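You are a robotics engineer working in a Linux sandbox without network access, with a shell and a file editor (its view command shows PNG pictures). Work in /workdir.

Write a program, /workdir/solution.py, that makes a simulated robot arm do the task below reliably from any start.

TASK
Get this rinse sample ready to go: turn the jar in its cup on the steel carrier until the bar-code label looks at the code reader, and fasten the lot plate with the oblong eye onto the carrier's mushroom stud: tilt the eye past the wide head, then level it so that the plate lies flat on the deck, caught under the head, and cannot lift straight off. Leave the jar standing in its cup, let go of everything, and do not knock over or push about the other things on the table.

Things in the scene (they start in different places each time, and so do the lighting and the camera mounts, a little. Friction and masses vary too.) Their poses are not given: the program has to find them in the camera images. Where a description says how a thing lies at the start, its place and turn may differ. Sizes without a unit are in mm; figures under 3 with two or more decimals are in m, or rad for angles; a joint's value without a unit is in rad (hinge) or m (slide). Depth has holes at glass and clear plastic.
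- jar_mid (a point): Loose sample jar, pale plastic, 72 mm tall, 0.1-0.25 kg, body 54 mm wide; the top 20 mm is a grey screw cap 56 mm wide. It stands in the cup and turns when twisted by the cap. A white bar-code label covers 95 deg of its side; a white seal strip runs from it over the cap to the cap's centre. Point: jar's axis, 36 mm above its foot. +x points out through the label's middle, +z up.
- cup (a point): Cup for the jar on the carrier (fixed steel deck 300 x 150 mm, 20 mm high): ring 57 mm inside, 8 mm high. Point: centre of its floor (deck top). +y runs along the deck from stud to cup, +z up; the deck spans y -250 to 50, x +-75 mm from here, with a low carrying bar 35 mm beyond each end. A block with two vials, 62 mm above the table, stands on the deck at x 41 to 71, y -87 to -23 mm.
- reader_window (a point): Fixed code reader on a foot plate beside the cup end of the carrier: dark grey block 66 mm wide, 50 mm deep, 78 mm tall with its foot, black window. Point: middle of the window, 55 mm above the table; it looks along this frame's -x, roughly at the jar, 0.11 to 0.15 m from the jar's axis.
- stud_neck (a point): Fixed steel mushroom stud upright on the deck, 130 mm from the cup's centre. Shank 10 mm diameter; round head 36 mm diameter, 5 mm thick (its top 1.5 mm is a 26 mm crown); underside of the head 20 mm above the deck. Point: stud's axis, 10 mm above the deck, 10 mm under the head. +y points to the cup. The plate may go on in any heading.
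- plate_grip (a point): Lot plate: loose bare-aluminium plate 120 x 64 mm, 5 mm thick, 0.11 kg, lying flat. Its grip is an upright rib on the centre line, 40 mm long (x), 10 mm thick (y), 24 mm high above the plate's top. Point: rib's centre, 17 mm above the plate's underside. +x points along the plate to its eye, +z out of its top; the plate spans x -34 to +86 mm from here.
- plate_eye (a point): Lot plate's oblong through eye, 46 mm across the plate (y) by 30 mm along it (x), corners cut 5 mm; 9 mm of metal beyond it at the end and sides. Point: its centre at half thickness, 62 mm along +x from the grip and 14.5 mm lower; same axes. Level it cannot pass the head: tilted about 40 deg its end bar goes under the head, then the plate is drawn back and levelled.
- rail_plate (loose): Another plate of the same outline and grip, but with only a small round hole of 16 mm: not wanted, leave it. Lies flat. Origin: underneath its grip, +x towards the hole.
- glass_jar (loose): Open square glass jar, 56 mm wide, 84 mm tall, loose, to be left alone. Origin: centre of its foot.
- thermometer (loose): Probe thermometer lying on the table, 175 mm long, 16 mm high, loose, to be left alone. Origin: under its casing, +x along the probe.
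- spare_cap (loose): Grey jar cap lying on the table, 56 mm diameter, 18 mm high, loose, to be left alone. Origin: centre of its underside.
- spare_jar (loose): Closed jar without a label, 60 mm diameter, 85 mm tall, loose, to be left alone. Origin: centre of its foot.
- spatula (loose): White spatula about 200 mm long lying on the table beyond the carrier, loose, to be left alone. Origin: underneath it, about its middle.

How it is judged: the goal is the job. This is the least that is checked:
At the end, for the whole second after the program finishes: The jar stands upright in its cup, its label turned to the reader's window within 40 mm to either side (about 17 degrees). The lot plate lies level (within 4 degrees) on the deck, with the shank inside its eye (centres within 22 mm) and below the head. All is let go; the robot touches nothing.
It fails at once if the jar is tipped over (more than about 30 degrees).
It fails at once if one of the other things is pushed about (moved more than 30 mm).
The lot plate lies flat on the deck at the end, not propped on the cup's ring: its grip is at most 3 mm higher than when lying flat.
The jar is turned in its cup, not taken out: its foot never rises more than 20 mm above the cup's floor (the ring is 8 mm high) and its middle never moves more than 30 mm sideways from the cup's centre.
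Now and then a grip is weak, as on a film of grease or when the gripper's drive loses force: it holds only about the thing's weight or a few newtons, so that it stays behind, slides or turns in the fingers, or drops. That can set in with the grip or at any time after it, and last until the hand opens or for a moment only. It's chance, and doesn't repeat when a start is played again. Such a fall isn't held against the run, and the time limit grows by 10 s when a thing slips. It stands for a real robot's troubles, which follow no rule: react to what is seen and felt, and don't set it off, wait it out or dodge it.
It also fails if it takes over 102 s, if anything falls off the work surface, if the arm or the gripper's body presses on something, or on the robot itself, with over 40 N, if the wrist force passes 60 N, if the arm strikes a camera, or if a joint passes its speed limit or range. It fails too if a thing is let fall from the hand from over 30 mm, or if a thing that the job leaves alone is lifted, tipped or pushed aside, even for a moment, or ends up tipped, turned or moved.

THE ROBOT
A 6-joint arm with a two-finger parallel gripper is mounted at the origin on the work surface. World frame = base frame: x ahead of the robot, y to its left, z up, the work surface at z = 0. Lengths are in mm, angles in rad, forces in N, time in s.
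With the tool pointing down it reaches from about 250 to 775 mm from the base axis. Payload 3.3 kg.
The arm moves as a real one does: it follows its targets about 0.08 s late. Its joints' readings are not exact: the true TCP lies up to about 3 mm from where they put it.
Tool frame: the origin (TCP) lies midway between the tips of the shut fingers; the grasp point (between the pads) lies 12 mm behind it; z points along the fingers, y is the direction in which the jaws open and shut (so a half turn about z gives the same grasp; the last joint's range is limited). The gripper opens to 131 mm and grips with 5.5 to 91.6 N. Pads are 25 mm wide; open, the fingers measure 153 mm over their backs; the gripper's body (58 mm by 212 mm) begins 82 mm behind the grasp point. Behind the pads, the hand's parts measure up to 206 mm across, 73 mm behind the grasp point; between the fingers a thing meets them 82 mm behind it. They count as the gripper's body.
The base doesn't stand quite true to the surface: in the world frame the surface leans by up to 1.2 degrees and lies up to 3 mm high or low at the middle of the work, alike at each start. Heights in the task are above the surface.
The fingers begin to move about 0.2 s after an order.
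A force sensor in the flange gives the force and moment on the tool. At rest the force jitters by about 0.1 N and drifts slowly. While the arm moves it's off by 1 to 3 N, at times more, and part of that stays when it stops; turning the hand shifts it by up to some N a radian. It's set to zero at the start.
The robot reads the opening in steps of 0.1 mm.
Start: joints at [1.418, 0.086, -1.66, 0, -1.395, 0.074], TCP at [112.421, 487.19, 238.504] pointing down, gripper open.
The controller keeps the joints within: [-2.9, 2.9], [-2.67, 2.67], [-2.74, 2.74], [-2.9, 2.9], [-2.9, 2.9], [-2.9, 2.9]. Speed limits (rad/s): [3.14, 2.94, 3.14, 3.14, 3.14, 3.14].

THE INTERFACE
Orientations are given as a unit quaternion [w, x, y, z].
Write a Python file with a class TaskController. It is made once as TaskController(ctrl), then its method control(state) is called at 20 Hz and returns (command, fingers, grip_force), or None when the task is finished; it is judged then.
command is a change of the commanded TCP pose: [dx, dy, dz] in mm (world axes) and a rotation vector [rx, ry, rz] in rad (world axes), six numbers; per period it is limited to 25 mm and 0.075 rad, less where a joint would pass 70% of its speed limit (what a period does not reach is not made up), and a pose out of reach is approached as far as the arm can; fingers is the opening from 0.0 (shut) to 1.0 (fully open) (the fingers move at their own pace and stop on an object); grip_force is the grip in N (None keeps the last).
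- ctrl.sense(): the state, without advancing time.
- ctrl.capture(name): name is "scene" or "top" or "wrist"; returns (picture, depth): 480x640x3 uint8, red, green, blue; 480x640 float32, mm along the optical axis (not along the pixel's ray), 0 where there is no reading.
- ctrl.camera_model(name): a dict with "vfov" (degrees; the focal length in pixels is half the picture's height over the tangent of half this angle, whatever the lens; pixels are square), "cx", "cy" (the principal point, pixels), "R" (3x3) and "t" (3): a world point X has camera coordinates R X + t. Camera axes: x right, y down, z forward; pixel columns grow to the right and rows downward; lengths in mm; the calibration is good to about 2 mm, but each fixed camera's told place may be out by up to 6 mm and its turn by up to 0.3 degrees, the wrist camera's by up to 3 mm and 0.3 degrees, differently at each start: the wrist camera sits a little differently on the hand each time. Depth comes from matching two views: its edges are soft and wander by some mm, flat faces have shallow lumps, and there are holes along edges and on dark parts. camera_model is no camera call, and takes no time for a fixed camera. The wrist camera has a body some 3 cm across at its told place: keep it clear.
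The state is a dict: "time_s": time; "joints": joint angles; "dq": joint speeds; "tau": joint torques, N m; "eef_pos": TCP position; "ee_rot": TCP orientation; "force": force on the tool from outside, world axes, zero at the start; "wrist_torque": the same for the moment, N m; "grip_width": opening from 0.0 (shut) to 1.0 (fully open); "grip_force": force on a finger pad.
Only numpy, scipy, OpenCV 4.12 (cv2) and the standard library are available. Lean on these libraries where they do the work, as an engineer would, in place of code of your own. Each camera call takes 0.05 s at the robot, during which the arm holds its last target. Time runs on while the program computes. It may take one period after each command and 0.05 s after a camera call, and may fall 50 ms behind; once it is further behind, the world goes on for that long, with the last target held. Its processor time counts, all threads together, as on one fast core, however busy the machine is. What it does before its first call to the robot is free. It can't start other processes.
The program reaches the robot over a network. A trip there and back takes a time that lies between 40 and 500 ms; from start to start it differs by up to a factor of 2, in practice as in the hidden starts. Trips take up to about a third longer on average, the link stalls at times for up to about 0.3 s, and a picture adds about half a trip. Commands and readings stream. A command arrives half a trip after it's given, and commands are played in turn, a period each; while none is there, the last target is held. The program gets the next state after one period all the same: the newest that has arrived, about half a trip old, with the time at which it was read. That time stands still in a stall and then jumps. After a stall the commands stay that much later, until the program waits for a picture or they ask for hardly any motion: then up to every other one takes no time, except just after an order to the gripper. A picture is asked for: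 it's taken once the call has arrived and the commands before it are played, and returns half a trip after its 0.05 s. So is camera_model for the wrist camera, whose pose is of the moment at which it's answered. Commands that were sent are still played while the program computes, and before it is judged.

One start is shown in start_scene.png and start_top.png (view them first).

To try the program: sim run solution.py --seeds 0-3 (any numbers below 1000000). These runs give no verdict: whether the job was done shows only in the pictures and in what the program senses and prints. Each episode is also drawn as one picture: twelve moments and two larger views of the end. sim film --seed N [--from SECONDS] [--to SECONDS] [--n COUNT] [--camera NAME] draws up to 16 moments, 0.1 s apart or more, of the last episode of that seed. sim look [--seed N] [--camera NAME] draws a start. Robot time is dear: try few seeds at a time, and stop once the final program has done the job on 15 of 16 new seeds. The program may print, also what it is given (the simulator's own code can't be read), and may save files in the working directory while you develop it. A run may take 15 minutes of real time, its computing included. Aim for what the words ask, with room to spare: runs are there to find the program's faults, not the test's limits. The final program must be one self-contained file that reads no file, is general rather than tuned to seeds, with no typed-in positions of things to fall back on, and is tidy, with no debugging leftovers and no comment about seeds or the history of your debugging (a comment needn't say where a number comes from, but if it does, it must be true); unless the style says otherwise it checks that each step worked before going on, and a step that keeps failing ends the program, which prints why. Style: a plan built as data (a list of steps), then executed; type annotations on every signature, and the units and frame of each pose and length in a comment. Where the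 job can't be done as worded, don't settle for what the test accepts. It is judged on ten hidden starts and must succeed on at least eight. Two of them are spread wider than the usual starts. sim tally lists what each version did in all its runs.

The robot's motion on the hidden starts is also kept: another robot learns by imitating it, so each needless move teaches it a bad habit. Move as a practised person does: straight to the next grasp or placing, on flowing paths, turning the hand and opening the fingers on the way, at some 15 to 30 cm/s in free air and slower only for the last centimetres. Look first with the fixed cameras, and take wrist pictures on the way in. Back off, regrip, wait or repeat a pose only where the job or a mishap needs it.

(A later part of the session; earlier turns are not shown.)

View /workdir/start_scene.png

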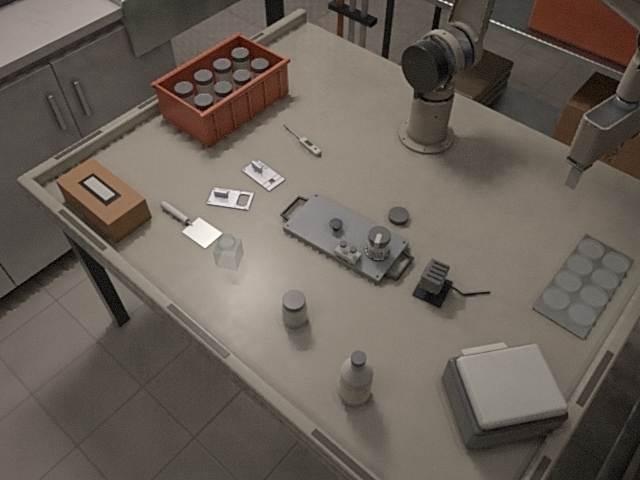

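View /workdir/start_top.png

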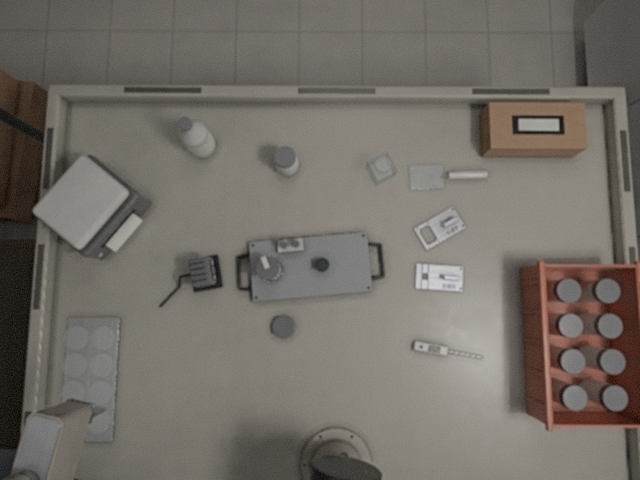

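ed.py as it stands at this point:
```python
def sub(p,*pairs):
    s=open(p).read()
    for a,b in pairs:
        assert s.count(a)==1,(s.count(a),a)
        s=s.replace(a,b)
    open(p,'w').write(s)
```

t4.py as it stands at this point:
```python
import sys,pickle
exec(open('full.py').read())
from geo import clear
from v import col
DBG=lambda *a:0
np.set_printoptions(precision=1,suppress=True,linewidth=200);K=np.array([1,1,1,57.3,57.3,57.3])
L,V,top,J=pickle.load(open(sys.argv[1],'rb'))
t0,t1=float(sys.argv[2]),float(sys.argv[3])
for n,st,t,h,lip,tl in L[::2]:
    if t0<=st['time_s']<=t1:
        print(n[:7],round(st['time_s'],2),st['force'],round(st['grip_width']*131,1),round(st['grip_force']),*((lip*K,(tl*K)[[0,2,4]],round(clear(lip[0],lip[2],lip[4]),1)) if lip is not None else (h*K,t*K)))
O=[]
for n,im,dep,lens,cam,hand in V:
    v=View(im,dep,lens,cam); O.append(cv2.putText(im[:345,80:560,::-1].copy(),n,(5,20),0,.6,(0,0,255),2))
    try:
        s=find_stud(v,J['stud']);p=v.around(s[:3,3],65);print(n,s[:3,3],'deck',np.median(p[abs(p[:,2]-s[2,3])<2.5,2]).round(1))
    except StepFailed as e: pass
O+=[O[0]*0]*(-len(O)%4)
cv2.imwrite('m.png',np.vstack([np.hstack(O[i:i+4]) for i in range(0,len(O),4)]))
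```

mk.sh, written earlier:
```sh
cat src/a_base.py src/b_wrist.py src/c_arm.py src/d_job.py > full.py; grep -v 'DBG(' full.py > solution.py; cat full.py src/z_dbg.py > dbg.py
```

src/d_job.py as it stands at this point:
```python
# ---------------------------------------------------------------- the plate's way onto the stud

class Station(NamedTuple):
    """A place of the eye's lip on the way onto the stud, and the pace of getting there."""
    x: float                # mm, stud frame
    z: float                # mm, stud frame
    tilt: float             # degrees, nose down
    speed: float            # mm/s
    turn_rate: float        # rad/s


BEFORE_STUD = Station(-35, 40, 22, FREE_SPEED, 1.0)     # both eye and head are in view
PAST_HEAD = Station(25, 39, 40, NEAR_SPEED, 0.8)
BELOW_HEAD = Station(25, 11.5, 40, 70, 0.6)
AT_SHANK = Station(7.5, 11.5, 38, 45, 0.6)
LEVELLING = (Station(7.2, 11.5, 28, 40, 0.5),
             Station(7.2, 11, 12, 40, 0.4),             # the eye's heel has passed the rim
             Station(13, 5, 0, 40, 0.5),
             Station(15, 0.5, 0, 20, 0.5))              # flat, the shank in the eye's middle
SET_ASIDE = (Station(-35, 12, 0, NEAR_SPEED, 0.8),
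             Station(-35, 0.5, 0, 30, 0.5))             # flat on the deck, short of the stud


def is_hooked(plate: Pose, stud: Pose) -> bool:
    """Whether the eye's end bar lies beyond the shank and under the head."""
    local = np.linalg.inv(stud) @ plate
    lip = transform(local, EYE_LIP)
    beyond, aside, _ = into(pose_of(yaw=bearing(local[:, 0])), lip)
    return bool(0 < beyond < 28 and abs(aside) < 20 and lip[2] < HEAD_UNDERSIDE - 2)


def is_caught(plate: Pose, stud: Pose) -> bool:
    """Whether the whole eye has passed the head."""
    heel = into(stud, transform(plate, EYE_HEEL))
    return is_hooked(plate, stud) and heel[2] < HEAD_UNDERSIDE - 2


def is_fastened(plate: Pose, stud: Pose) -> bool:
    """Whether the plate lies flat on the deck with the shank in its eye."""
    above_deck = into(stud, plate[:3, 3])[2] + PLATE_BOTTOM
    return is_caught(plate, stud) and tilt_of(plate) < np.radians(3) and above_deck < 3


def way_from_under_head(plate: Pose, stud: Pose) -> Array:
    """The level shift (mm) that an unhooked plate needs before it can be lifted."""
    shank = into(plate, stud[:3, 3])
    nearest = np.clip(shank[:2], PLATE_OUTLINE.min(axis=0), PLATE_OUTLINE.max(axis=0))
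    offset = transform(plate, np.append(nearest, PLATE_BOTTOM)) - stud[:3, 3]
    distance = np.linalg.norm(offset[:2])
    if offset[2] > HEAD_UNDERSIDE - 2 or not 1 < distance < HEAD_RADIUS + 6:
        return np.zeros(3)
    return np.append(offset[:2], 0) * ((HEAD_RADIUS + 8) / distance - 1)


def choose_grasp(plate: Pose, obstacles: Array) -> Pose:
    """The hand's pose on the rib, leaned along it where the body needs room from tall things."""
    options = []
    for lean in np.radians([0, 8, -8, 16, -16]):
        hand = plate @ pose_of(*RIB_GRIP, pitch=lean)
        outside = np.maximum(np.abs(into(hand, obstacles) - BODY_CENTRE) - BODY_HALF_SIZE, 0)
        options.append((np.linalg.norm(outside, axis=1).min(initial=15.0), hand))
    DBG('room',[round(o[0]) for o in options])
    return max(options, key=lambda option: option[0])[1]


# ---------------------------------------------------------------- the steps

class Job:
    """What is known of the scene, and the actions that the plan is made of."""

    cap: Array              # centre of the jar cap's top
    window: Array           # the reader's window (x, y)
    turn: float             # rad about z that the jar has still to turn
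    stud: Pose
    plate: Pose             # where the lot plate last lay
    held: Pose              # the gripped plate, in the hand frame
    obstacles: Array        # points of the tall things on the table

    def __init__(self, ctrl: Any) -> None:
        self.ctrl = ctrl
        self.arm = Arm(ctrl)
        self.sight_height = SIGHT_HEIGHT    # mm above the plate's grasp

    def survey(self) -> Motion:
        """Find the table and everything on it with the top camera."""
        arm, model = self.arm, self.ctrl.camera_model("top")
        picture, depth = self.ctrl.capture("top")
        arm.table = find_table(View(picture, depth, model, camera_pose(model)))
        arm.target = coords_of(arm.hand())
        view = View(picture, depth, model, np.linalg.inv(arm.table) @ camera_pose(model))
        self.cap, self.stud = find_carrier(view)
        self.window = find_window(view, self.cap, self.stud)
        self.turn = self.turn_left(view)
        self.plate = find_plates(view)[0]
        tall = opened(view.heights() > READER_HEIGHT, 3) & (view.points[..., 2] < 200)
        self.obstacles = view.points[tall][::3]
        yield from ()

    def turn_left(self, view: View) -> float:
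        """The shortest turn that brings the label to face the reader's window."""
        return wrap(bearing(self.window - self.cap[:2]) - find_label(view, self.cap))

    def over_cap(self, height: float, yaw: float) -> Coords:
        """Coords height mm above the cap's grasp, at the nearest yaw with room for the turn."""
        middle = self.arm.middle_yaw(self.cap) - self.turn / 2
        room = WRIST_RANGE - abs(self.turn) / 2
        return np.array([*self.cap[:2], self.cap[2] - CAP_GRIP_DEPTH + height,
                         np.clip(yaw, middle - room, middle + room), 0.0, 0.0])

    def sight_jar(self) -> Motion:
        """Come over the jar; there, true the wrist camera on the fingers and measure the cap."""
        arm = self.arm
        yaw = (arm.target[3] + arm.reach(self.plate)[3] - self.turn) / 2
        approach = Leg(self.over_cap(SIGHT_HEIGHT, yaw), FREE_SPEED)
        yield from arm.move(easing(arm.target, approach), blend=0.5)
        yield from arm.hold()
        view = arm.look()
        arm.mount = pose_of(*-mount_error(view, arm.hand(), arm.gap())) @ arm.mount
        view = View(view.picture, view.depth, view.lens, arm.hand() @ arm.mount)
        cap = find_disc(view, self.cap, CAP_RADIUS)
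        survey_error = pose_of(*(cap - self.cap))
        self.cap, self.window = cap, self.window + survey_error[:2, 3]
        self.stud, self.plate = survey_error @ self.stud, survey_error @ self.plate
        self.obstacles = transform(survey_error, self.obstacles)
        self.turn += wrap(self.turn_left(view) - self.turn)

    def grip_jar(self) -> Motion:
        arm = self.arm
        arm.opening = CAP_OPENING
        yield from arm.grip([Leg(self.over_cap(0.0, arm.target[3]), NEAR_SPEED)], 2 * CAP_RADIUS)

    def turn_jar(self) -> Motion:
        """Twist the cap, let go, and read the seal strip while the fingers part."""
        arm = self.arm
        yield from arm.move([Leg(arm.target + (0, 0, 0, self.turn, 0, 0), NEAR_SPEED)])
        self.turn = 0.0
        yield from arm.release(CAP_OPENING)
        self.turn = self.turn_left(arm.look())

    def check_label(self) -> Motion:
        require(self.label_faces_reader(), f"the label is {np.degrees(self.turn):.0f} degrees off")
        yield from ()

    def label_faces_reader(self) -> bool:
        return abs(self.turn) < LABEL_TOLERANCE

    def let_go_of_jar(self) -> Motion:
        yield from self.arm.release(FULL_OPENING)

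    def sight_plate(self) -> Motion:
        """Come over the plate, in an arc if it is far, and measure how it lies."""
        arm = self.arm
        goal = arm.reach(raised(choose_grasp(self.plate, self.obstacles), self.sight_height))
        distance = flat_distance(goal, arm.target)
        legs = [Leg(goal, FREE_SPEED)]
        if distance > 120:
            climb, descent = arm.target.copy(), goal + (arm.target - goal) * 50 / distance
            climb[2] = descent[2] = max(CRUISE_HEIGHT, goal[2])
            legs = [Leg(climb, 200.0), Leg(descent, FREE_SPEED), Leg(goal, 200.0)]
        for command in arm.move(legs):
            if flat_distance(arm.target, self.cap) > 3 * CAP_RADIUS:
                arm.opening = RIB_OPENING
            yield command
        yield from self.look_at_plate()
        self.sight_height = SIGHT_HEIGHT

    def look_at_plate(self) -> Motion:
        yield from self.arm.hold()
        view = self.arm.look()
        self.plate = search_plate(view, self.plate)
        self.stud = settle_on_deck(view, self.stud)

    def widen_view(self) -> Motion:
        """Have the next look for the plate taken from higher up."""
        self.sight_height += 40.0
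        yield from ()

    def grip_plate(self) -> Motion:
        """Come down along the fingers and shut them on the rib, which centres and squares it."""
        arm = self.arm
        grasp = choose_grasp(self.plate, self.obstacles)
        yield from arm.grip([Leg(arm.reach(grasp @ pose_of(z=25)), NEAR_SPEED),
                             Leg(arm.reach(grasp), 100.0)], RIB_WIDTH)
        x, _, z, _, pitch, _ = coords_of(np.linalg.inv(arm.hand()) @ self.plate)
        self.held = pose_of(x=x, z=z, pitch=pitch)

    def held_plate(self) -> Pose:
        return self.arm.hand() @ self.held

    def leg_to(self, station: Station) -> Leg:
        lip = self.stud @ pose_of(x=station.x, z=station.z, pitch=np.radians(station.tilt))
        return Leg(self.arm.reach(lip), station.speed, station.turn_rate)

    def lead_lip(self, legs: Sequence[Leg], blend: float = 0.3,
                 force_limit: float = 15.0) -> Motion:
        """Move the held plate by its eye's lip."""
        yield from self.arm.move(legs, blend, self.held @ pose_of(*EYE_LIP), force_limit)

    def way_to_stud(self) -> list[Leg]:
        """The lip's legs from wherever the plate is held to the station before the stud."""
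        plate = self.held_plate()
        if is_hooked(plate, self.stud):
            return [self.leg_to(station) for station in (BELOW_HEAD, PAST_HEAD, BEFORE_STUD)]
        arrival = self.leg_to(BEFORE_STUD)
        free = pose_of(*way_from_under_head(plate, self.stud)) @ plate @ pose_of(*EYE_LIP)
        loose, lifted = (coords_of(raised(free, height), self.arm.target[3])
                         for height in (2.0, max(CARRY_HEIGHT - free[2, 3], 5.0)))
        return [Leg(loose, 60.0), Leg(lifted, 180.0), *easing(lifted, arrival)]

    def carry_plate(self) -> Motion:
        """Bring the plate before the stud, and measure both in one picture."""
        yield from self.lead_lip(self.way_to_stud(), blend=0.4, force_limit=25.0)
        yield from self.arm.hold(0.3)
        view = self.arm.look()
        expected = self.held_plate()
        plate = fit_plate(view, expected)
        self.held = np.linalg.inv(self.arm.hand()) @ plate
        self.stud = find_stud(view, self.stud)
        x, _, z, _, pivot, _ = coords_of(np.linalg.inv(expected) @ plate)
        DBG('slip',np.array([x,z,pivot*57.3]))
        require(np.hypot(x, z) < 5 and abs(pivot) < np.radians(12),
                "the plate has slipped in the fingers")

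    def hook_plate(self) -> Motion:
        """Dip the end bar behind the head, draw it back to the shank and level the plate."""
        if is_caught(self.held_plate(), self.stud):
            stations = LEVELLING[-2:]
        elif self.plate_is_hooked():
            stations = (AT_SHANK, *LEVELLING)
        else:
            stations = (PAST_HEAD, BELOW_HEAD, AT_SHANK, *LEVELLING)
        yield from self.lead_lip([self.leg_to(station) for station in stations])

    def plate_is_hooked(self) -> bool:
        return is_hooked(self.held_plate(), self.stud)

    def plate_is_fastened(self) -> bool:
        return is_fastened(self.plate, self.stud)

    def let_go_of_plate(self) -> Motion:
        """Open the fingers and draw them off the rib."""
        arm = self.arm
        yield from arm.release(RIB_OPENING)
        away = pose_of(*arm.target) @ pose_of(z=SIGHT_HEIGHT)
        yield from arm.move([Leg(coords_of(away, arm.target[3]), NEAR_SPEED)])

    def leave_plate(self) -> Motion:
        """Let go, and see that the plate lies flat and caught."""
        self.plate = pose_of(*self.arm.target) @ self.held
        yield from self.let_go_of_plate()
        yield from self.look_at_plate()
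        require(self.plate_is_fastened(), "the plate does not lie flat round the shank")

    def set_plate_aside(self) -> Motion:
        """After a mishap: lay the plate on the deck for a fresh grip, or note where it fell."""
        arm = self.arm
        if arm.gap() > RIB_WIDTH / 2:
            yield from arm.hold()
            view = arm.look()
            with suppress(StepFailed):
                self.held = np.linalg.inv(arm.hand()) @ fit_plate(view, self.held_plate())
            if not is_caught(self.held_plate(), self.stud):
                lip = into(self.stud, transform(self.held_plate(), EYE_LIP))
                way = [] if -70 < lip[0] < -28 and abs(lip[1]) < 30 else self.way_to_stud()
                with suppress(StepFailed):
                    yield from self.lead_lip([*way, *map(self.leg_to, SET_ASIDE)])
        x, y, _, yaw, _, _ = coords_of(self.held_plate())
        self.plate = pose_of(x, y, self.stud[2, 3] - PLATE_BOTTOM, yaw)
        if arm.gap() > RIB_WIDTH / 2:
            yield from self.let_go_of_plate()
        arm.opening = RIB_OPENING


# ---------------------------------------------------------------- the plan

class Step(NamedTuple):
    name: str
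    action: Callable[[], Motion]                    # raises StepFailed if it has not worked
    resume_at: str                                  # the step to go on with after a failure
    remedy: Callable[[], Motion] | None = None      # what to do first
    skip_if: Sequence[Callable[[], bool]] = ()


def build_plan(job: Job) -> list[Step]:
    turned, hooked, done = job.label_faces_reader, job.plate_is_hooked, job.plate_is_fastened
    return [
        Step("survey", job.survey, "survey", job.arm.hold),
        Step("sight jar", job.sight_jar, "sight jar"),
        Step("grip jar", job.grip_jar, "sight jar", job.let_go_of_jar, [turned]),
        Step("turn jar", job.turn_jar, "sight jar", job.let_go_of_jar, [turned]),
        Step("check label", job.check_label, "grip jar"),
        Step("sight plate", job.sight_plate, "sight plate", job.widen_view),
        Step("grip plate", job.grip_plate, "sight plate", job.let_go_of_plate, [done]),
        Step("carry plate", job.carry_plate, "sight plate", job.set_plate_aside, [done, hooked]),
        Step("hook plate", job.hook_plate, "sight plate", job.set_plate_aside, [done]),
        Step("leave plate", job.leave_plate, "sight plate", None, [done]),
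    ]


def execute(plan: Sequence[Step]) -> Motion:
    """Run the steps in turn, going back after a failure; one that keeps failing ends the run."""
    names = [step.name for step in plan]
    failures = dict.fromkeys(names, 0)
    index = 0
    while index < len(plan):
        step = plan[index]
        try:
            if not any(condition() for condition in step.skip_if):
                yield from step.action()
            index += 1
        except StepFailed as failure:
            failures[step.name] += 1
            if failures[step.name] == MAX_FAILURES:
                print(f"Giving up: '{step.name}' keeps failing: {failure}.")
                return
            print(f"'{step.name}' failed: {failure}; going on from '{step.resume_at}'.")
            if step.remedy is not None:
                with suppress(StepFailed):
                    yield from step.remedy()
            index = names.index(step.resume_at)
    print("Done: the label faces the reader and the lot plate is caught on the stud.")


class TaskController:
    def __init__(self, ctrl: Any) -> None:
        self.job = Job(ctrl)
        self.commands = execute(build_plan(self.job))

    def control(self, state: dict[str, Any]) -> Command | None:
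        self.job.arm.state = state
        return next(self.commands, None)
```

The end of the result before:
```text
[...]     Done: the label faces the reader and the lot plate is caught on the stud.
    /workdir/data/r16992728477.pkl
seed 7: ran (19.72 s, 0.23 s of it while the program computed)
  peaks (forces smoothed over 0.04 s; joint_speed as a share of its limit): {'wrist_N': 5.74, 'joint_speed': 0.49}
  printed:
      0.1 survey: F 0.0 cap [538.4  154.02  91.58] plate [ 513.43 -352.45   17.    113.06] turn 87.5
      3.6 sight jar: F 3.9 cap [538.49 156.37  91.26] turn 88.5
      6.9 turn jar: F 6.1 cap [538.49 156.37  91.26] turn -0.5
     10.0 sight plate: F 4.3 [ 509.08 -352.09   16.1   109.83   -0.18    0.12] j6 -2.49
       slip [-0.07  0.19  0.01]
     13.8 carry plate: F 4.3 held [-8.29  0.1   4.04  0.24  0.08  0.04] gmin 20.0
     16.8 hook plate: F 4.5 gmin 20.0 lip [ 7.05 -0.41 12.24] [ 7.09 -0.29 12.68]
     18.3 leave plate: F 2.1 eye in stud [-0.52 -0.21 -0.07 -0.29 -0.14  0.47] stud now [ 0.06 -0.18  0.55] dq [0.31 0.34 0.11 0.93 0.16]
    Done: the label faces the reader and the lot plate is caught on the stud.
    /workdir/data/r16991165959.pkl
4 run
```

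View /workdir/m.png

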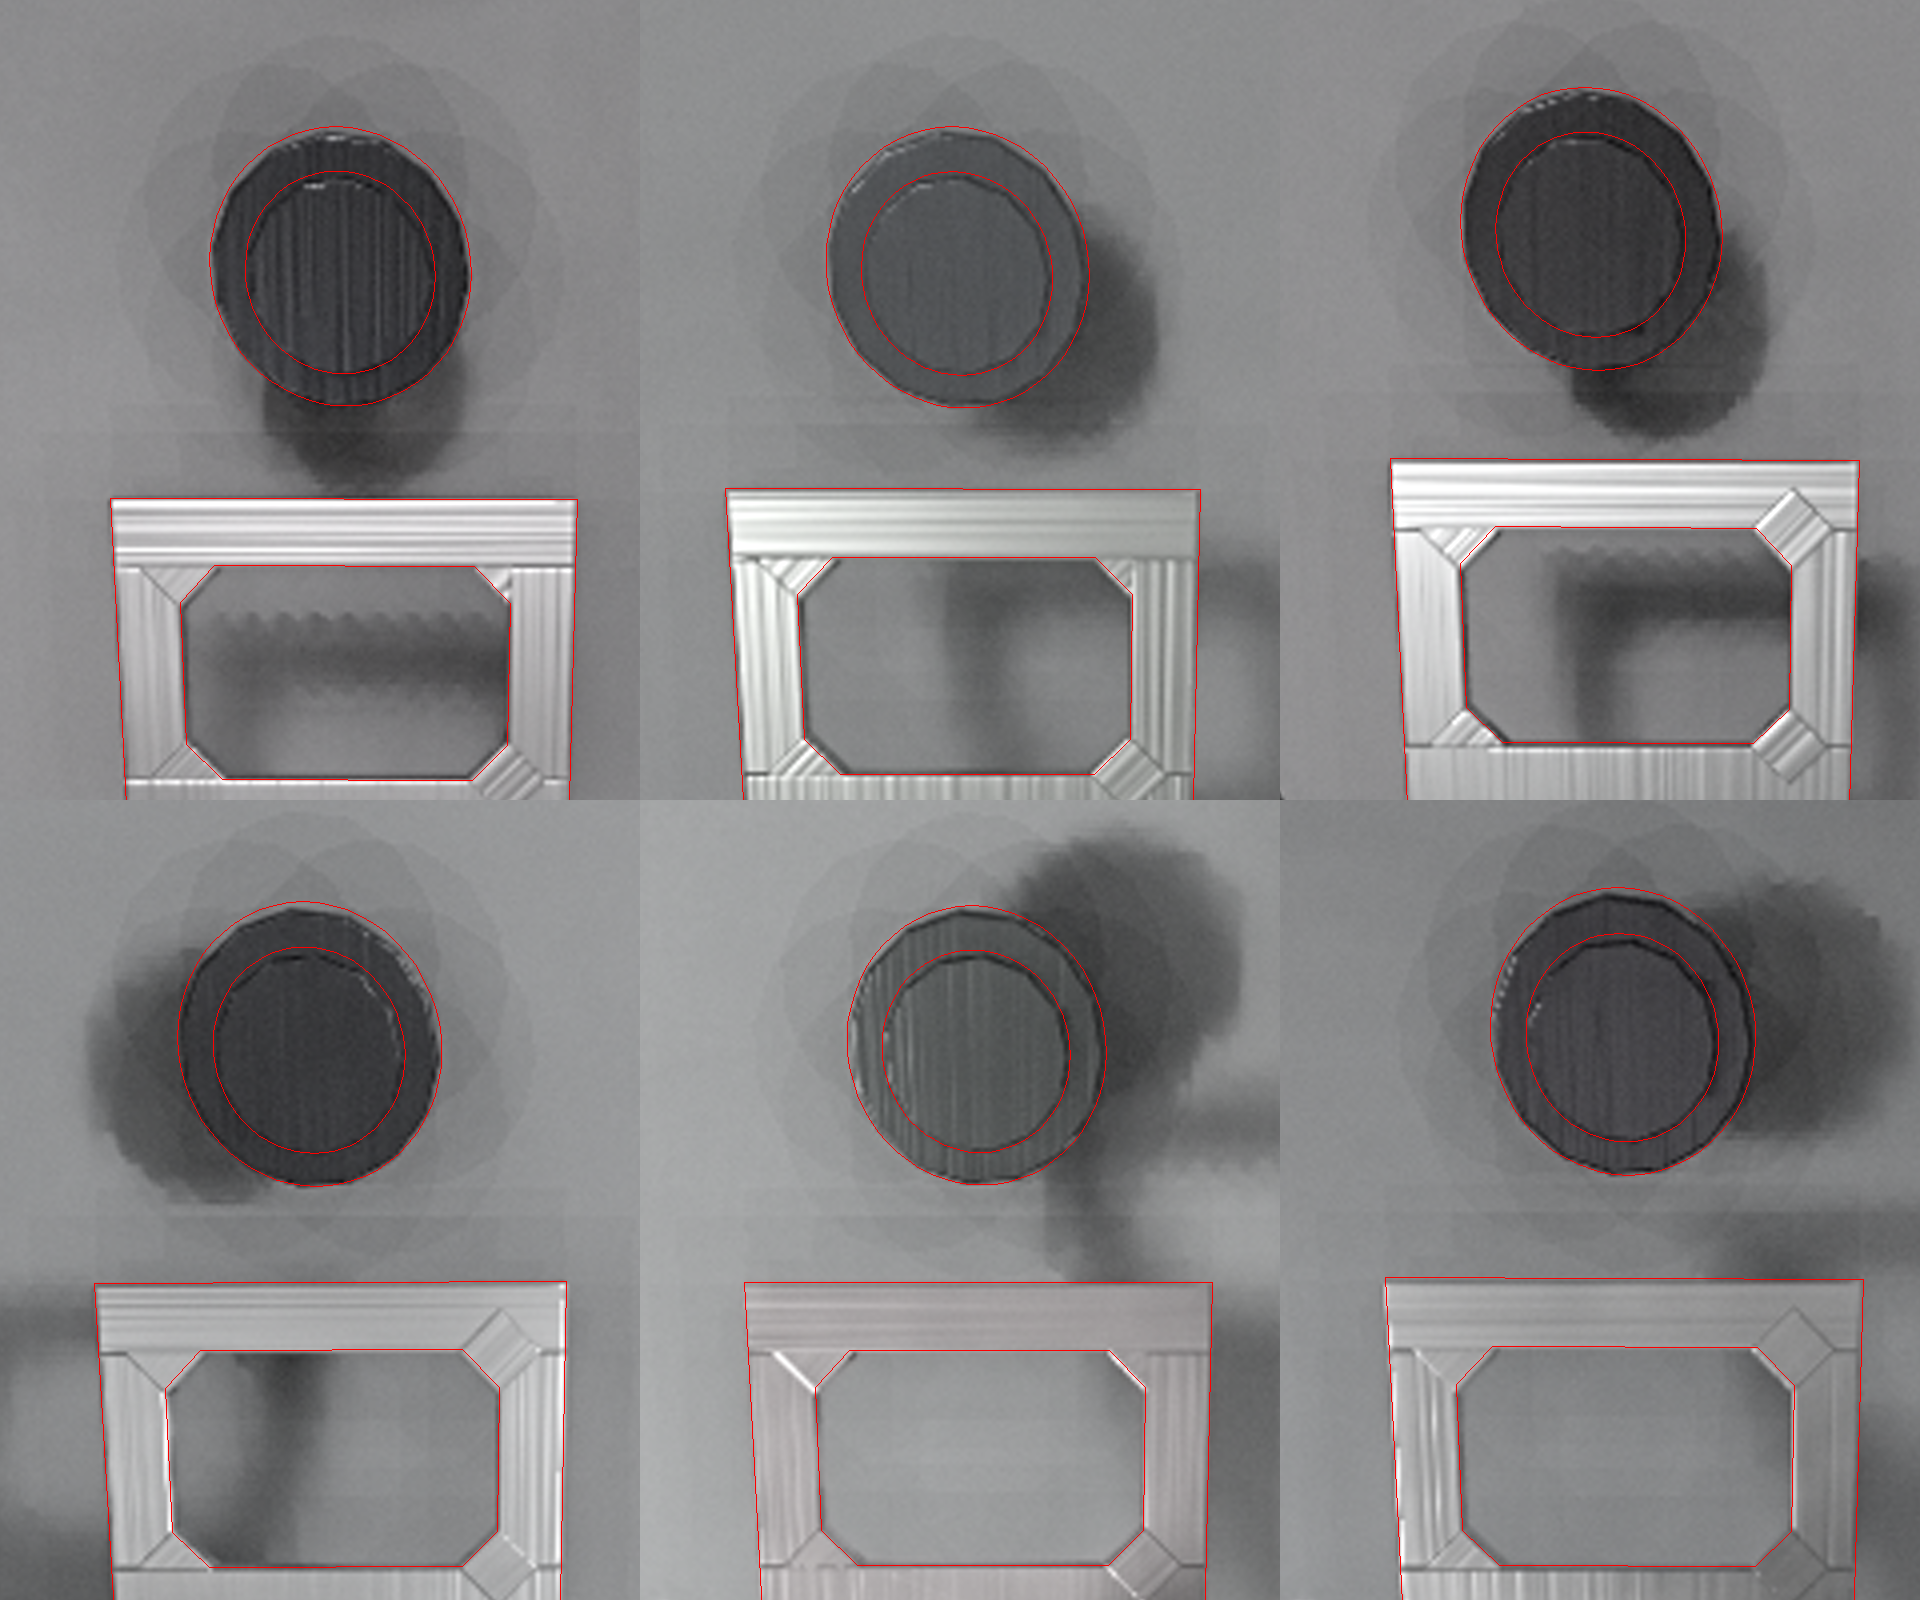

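```bash
cd /workdir; python3 - <<'E'
import pickle,glob,numpy as np
np.set_printoptions(precision=2,suppress=True,linewidth=200)
for fn in sorted(glob.glob('data/r*'))[-7:]:
    L,V,top,J=pickle.load(open(fn,'rb'))
    dq=np.array([abs(l[1]['dq']) for l in L]); i=dq.max(1).argmax()
    e=[np.linalg.norm(l[2][:3]-l[3][:3]) for l in L if any(np.allclose(l[3][:3],v[5][:3,3],atol=1e-9,rtol=0) for v in V)]
    print(dq.max(0),L[i][0],L[i][3][:3],np.array(e),'elbow',max(l[1]['joints'][2] for l in L).round(2))
from ed import sub
sub('src/d_job.py',("Station(7.2, 11.5, 28","Station(6.7, 12, 28"),("Station(7.2, 11, 12, 40, 0.4),  ","Station(6.7, 11.5, 12, 40, 0.4),"),("Station(7.5, 11.5, 38","Station(7, 11.5, 38"))
E
sh mk.sh; cat > fault.sh <<'E'
# usage: fault.sh step start_tick ticks opening_mm seed
cp dbg.py dbgf_$5.py; cat >> dbgf_$5.py <<F
def FAULT(j,r):
    if _C['step']=='$1' and _C['tries']['$1']==1 and $2<=_C['n']<$2+$3: return r[0],$4/131,r[2]
    return r
F
sim run dbgf_$5.py --seeds $5
E
sh fault.sh 'turn jar' 10 8 60 8; sh fault.sh 'carry plate' 20 3 13 9;  sh fault.sh 'hook plate' 24 3 13 10; sh fault.sh 'hook plate' 6 3 13 11
```

```text
[0.71 0.57 0.52 0.53 0.68 1.3 ] turn jar [623.69 121.99  67.55] [1.26 0.49 1.18 1.21 1.3 ] elbow -1.35
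[0.61 0.41 0.39 0.02 0.29 1.31] turn jar [568.34 129.4   76.39] [1.27 0.71 0.77 1.1  0.57] elbow -1.54
[0.78 0.46 0.56 1.08 0.6  1.61] sight jar [238.54 405.02 189.64] [1.18 0.77 0.94 2.48 0.53 0.24 2.49 0.74 1.69] elbow -1.56
[0.81 0.66 1.   0.74 0.59 1.76] carry plate [ 594.75 -177.41   97.81] [1.26 1.49 2.62 1.21 1.67] elbow -1.25
[0.81 0.56 0.73 0.55 0.66 1.55] carry plate [ 504.46 -211.85   94.94] [1.43 1.42 0.57 1.74 1.38] elbow -1.51
[0.89 0.6  0.51 0.57 0.66 1.66] carry plate [ 454.85 -212.11   93.32] [ 1.24  2.79  5.76 10.25 16.12  0.36  2.59  1.28  1.34] elbow -1.54
[0.7  0.49 0.58 0.67 0.45 1.37] sight plate [ 613.23 -153.99  124.09] [1.58 0.82 1.93 1.14 1.77] elbow -1.25
seed 8: ran (23.69 s, 0.19 s of it while the program computed)
  peaks (forces smoothed over 0.04 s; joint_speed as a share of its limit): {'wrist_N': 3.79, 'joint_speed': 0.45}
  printed:
      0.1 survey: F 0.0 cap [524.01 251.15  90.91] plate [ 314.63 -377.21   17.     75.05] turn -132.6
      3.6 sight jar: F 7.9 cap [522.91 254.65  87.48] turn -133.6
      7.5 turn jar: F 4.4 cap [522.91 254.65  87.48] turn -32.6
    'check label' failed: the label is -33 degrees off; going on from 'grip jar'.
      9.5 turn jar: F 6.1 cap [522.91 254.65  87.48] turn -0.6
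     13.2 sight plate: F 9.8 [ 312.36 -374.1    11.75   71.89   -0.25   -0.29] j6 -2.07
       slip [ 0.76 -0.2  -0.03]
     17.6 carry plate: F 4.3 held [-7.35  0.17  3.66 -0.07  0.03  0.  ] gmin 20.0
     20.7 hook plate: F 3.9 gmin 20.0 lip [ 6.22 -0.31 12.63] [ 6.31 -0.19 13.06]
     22.2 leave plate: F 2.4 eye in stud [-0.4   0.31 -0.25 -0.05 -0.27 -0.04] stud now [0.21 0.41 0.2 ] dq [0.49 0.21 0.16 0.47 0.46 0.18]
    Done: the label faces the reader and the lot plate is caught on the stud.
    /workdir/data/r17032986240.pkl
seed 8 drawn, picture: /workdir/pics/film_24_8.png
1 run
seed 9: ran (23.5 s, 0.16 s of it while the program computed)
  peaks (forces smoothed over 0.04 s; joint_speed as a share of its limit): {'wrist_N': 4.61, 'joint_speed': 0.42}
  printed:
      0.2 survey: F 0.0 cap [623.32 195.71  91.21] plate [ 519.81 -247.62   17.     86.75] turn 82.5
      4.0 sight jar: F 2.8 cap [616.43 191.58  92.67] turn 82.5
      7.4 turn jar: F 3.5 cap [616.43 191.58  92.67] turn 0.5
     10.4 sight plate: F 4.3 [ 513.47 -250.88   17.26   87.99   -0.46    0.14] j6 -1.88
     12.3 carry plate: F 4.1 held [-8.19  0.    3.72  0.    0.04  0.  ] gmin 5.1
    'carry plate' failed: the hand has lost its hold; going on from 'sight plate'.
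     13.4 sight plate: F 5.6 [ 508.71 -248.91   16.82   87.68   -0.52    0.11] j6 -1.90
       slip [-0.82  0.64 -0.04]
     17.4 carry plate: F 4.8 held [-9.16  0.3   4.45 -0.14  0.02  0.02] gmin 20.0
     20.5 hook plate: F 4.0 gmin 20.0 lip [6.02 0.36 9.74] [ 6.15  3.58 12.51]
     22.0 leave plate: F 2.6 eye in stud [-0.71  0.17 -0.26 -0.07 -0.5   0.16] stud now [-0.03  0.16  0.45] dq [0.61 0.24 0.77 0.26 0.29 0.19]
    Done: the label faces the reader and the lot plate is caught on the stud.
    /workdir/data/r17053723717.pkl
seed 9 drawn, picture: /workdir/pics/film_25_9.png
1 run
seed 10: ran (46.28 s, 0.25 s of it while the program computed)
  peaks (forces smoothed over 0.04 s; joint_speed as a share of its limit): {'wrist_N': 4.23, 'joint_speed': 0.53}
  printed:
      0.1 survey: F 0.0 cap [612.09 130.61  92.63] plate [ 525.44 -396.91   17.    115.89] turn 87.0
      4.0 sight jar: F 3.7 cap [614.65 131.82  91.08] turn 91.0
      7.4 turn jar: F 3.5 cap [614.65 131.82  91.08] turn -0.0
       room [0, 9, 0, 15, 0]
     10.7 sight plate: F 3.8 [ 524.09 -402.39   18.21  113.86    0.13   -0.14] j6 -2.37
       room [0, 7, 0, 15, 0]
       slip [ 0.18  0.36 -0.  ]
     14.6 carry plate: F 4.8 held [ -9.9    0.17   2.83  -0.05 -15.84   0.2 ] gmin 20.0
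     16.4 hook plate: F 3.4 gmin 0.0 lip [0. 0. 0.] [0. 0. 0.]
    'hook plate' failed: the hand has lost its hold; going on from 'sight plate'.
     18.1 sight plate: F 1.9 [ 570.73 -117.24   36.63   67.38   -0.01    0.31] j6 -1.33
     22.3 carry plate: F 4.6 held [-8.29  0.17  4.58  0.02  0.01  0.15] gmin 19.9
    'carry plate' failed: a round top is not where it was expected; going on from 'sight plate'.
     25.8 sight plate: F 1.5 [ 572.98 -106.97   36.26   78.98    0.02    0.17] j6 -1.46
     29.9 carry plate: F 4.1 held [-9.39  0.15  4.77  0.14  0.03  0.07] gmin 20.0
    'carry plate' failed: a round top is not where it was expected; going on from 'sight plate'.
     33.4 sight plate: F 1.5 [ 565.36 -108.35   36.57   78.1     0.14    0.19] j6 -1.46
     37.4 carry plate: F 3.8 held [-9.3   0.16  4.44  0.1  -0.1   0.07] gmin 20.0
    'carry plate' failed: a round top is not where it was expected; going on from 'sight plate'.
     40.8 sight plate: F 1.7 [ 569.92 -111.97   36.28   80.33    0.09    0.23] j6 -1.46
     44.8 carry plate: F 3.2 held [-9.91  0.21  4.77  0.13 -0.04  0.02] gmin 20.0
    Giving up: 'carry plate' keeps failing: a round top is not where it was expected.
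    /workdir/data/r17086264067.pkl
seed 10 drawn, picture: /workdir/pics/film_26_10.png
1 run
seed 11: stopped at 11.11 s: the force at the wrist passed 60 N (11.11 s, 0.1 s of it while the program computed)
  peaks (forces smoothed over 0.04 s; joint_speed as a share of its limit): {'wrist_N': 60.29, 'joint_speed': 0.42}
  printed:
      0.1 survey: F 0.0 cap [486.14 120.77  91.48] plate [ 530.03 -448.82   17.    108.12] turn -90.3
      3.6 sight jar: F 3.1 cap [489.66 121.3   91.04] turn -91.3
      7.2 turn jar: F 3.2 cap [489.66 121.3   91.04] turn 0.7
       room [0, 0, 0, 0, 0]
     10.5 sight plate: F 3.9 [ 535.58 -451.27   16.75  107.93   -0.14   -0.37] j6 -2.51
       room [0, 0, 0, 0, 0]
seed 11 drawn, picture: /workdir/pics/film_27_11.png
1 run
```

```bash
cd /workdir; python3 t4.py data/r17086264067.pkl 15.4 16.6; python3 - <<'E'
import pickle,glob
exec(open('full.py').read())
DBG=lambda *a:0
d=pickle.load(open(sorted(glob.glob('data/p*'))[10],'rb')); im,dep,m=d['top']
T=find_table(View(im,dep,m,camera_pose(m))); v=View(im,dep,m,np.linalg.inv(T)@camera_pose(m))
p=find_plates(v)[0]; print(coords_of(p))
P=v.around(p[:3,3],250); P=P[P[:,2]>118]; print(np.percentile(P,[1,50,99,100],axis=0))
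E
```

View /workdir/m.png

View /workdir/pics/film_27_11.png

```text
hook pl 15.45 [-1.2 -0.5  0.5] 9.8 20 [ -4.4   0.5 -26.8  -0.   30.5   0.2] [16.1 19.9 37.3] -31.4
hook pl 15.55 [ 1.  -0.2 -1.9] 9.8 20 [  1.9   0.5 -13.3  -0.1  32.4   0.1] [21.8 31.4 39. ] -18.1
hook pl 15.65 [-0.5 -0.6 -0.2] 9.8 20 [ 8.2  0.5  0.3 -0.1 34.3  0. ] [24.7 33.7 39.9] -4.8
hook pl 15.75 [-0.5 -1.8 -0.1] 9.8 20 [14.5  0.5 13.9 -0.1 36.2  0. ] [25.  27.8 40. ] 2.1
hook pl 15.84 [ 0.5 -0.5 -0.5] 9.8 20 [20.2  0.4 25.9 -0.1 37.9 -0. ] [25.  20.8 40. ] 3.2
hook pl 15.95 [0.2 0.2 0.8] 9.8 20 [25.6 -0.3 34.1 -0.1 39.3 -0.2] [24.4 14.7 39.9] 13.0
hook pl 16.04 [ 0.2 -0.5 -0.8] 9.8 20 [26.9 -0.3 32.1 -0.  39.8 -0.1] [21.8 11.8 39.6] 12.4
hook pl 16.14 [ 0.  -1.   0.4] 9.8 20 [26.   0.2 27.3 -0.2 40.  -0.1] [17.5 11.5 39.2] 8.8
hook pl 16.22 [ 1.3 -1.1  1.1] 11.6 0 [25.6 -0.2 21.8 -0.1 40.1 -0.1] [13.  11.5 38.7] 7.6
hook pl 16.35 [-0.3 -0.7  1.1] 11.2 0 [24.8  0.3 13.6  0.2 39.9  0. ] [ 9.1 11.5 37.9] 7.8
sight p 16.44 [-0.1  0.   0.1] 1.9 0 [21.7  0.9  9.2  0.4 39.7  0.3] [ 8.2 11.8 36.8] 3.3
sight p 16.52 [-0.4 -0.7  0.5] 0.5 0 [17.7  0.9  8.8  0.3 39.3  0.3] [11.1 13.8 34.5] 2.8
[ 531.60007792 -448.17572445   17.            1.91117418    0.
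    0.        ]
[[ 284.47180908 -649.70280518  118.04535522]
 [ 391.23742676 -467.50830078  126.09622955]
 [ 475.08022766 -460.73281982  134.15125946]
 [ 480.40682983 -459.9178772   138.10229492]]
```

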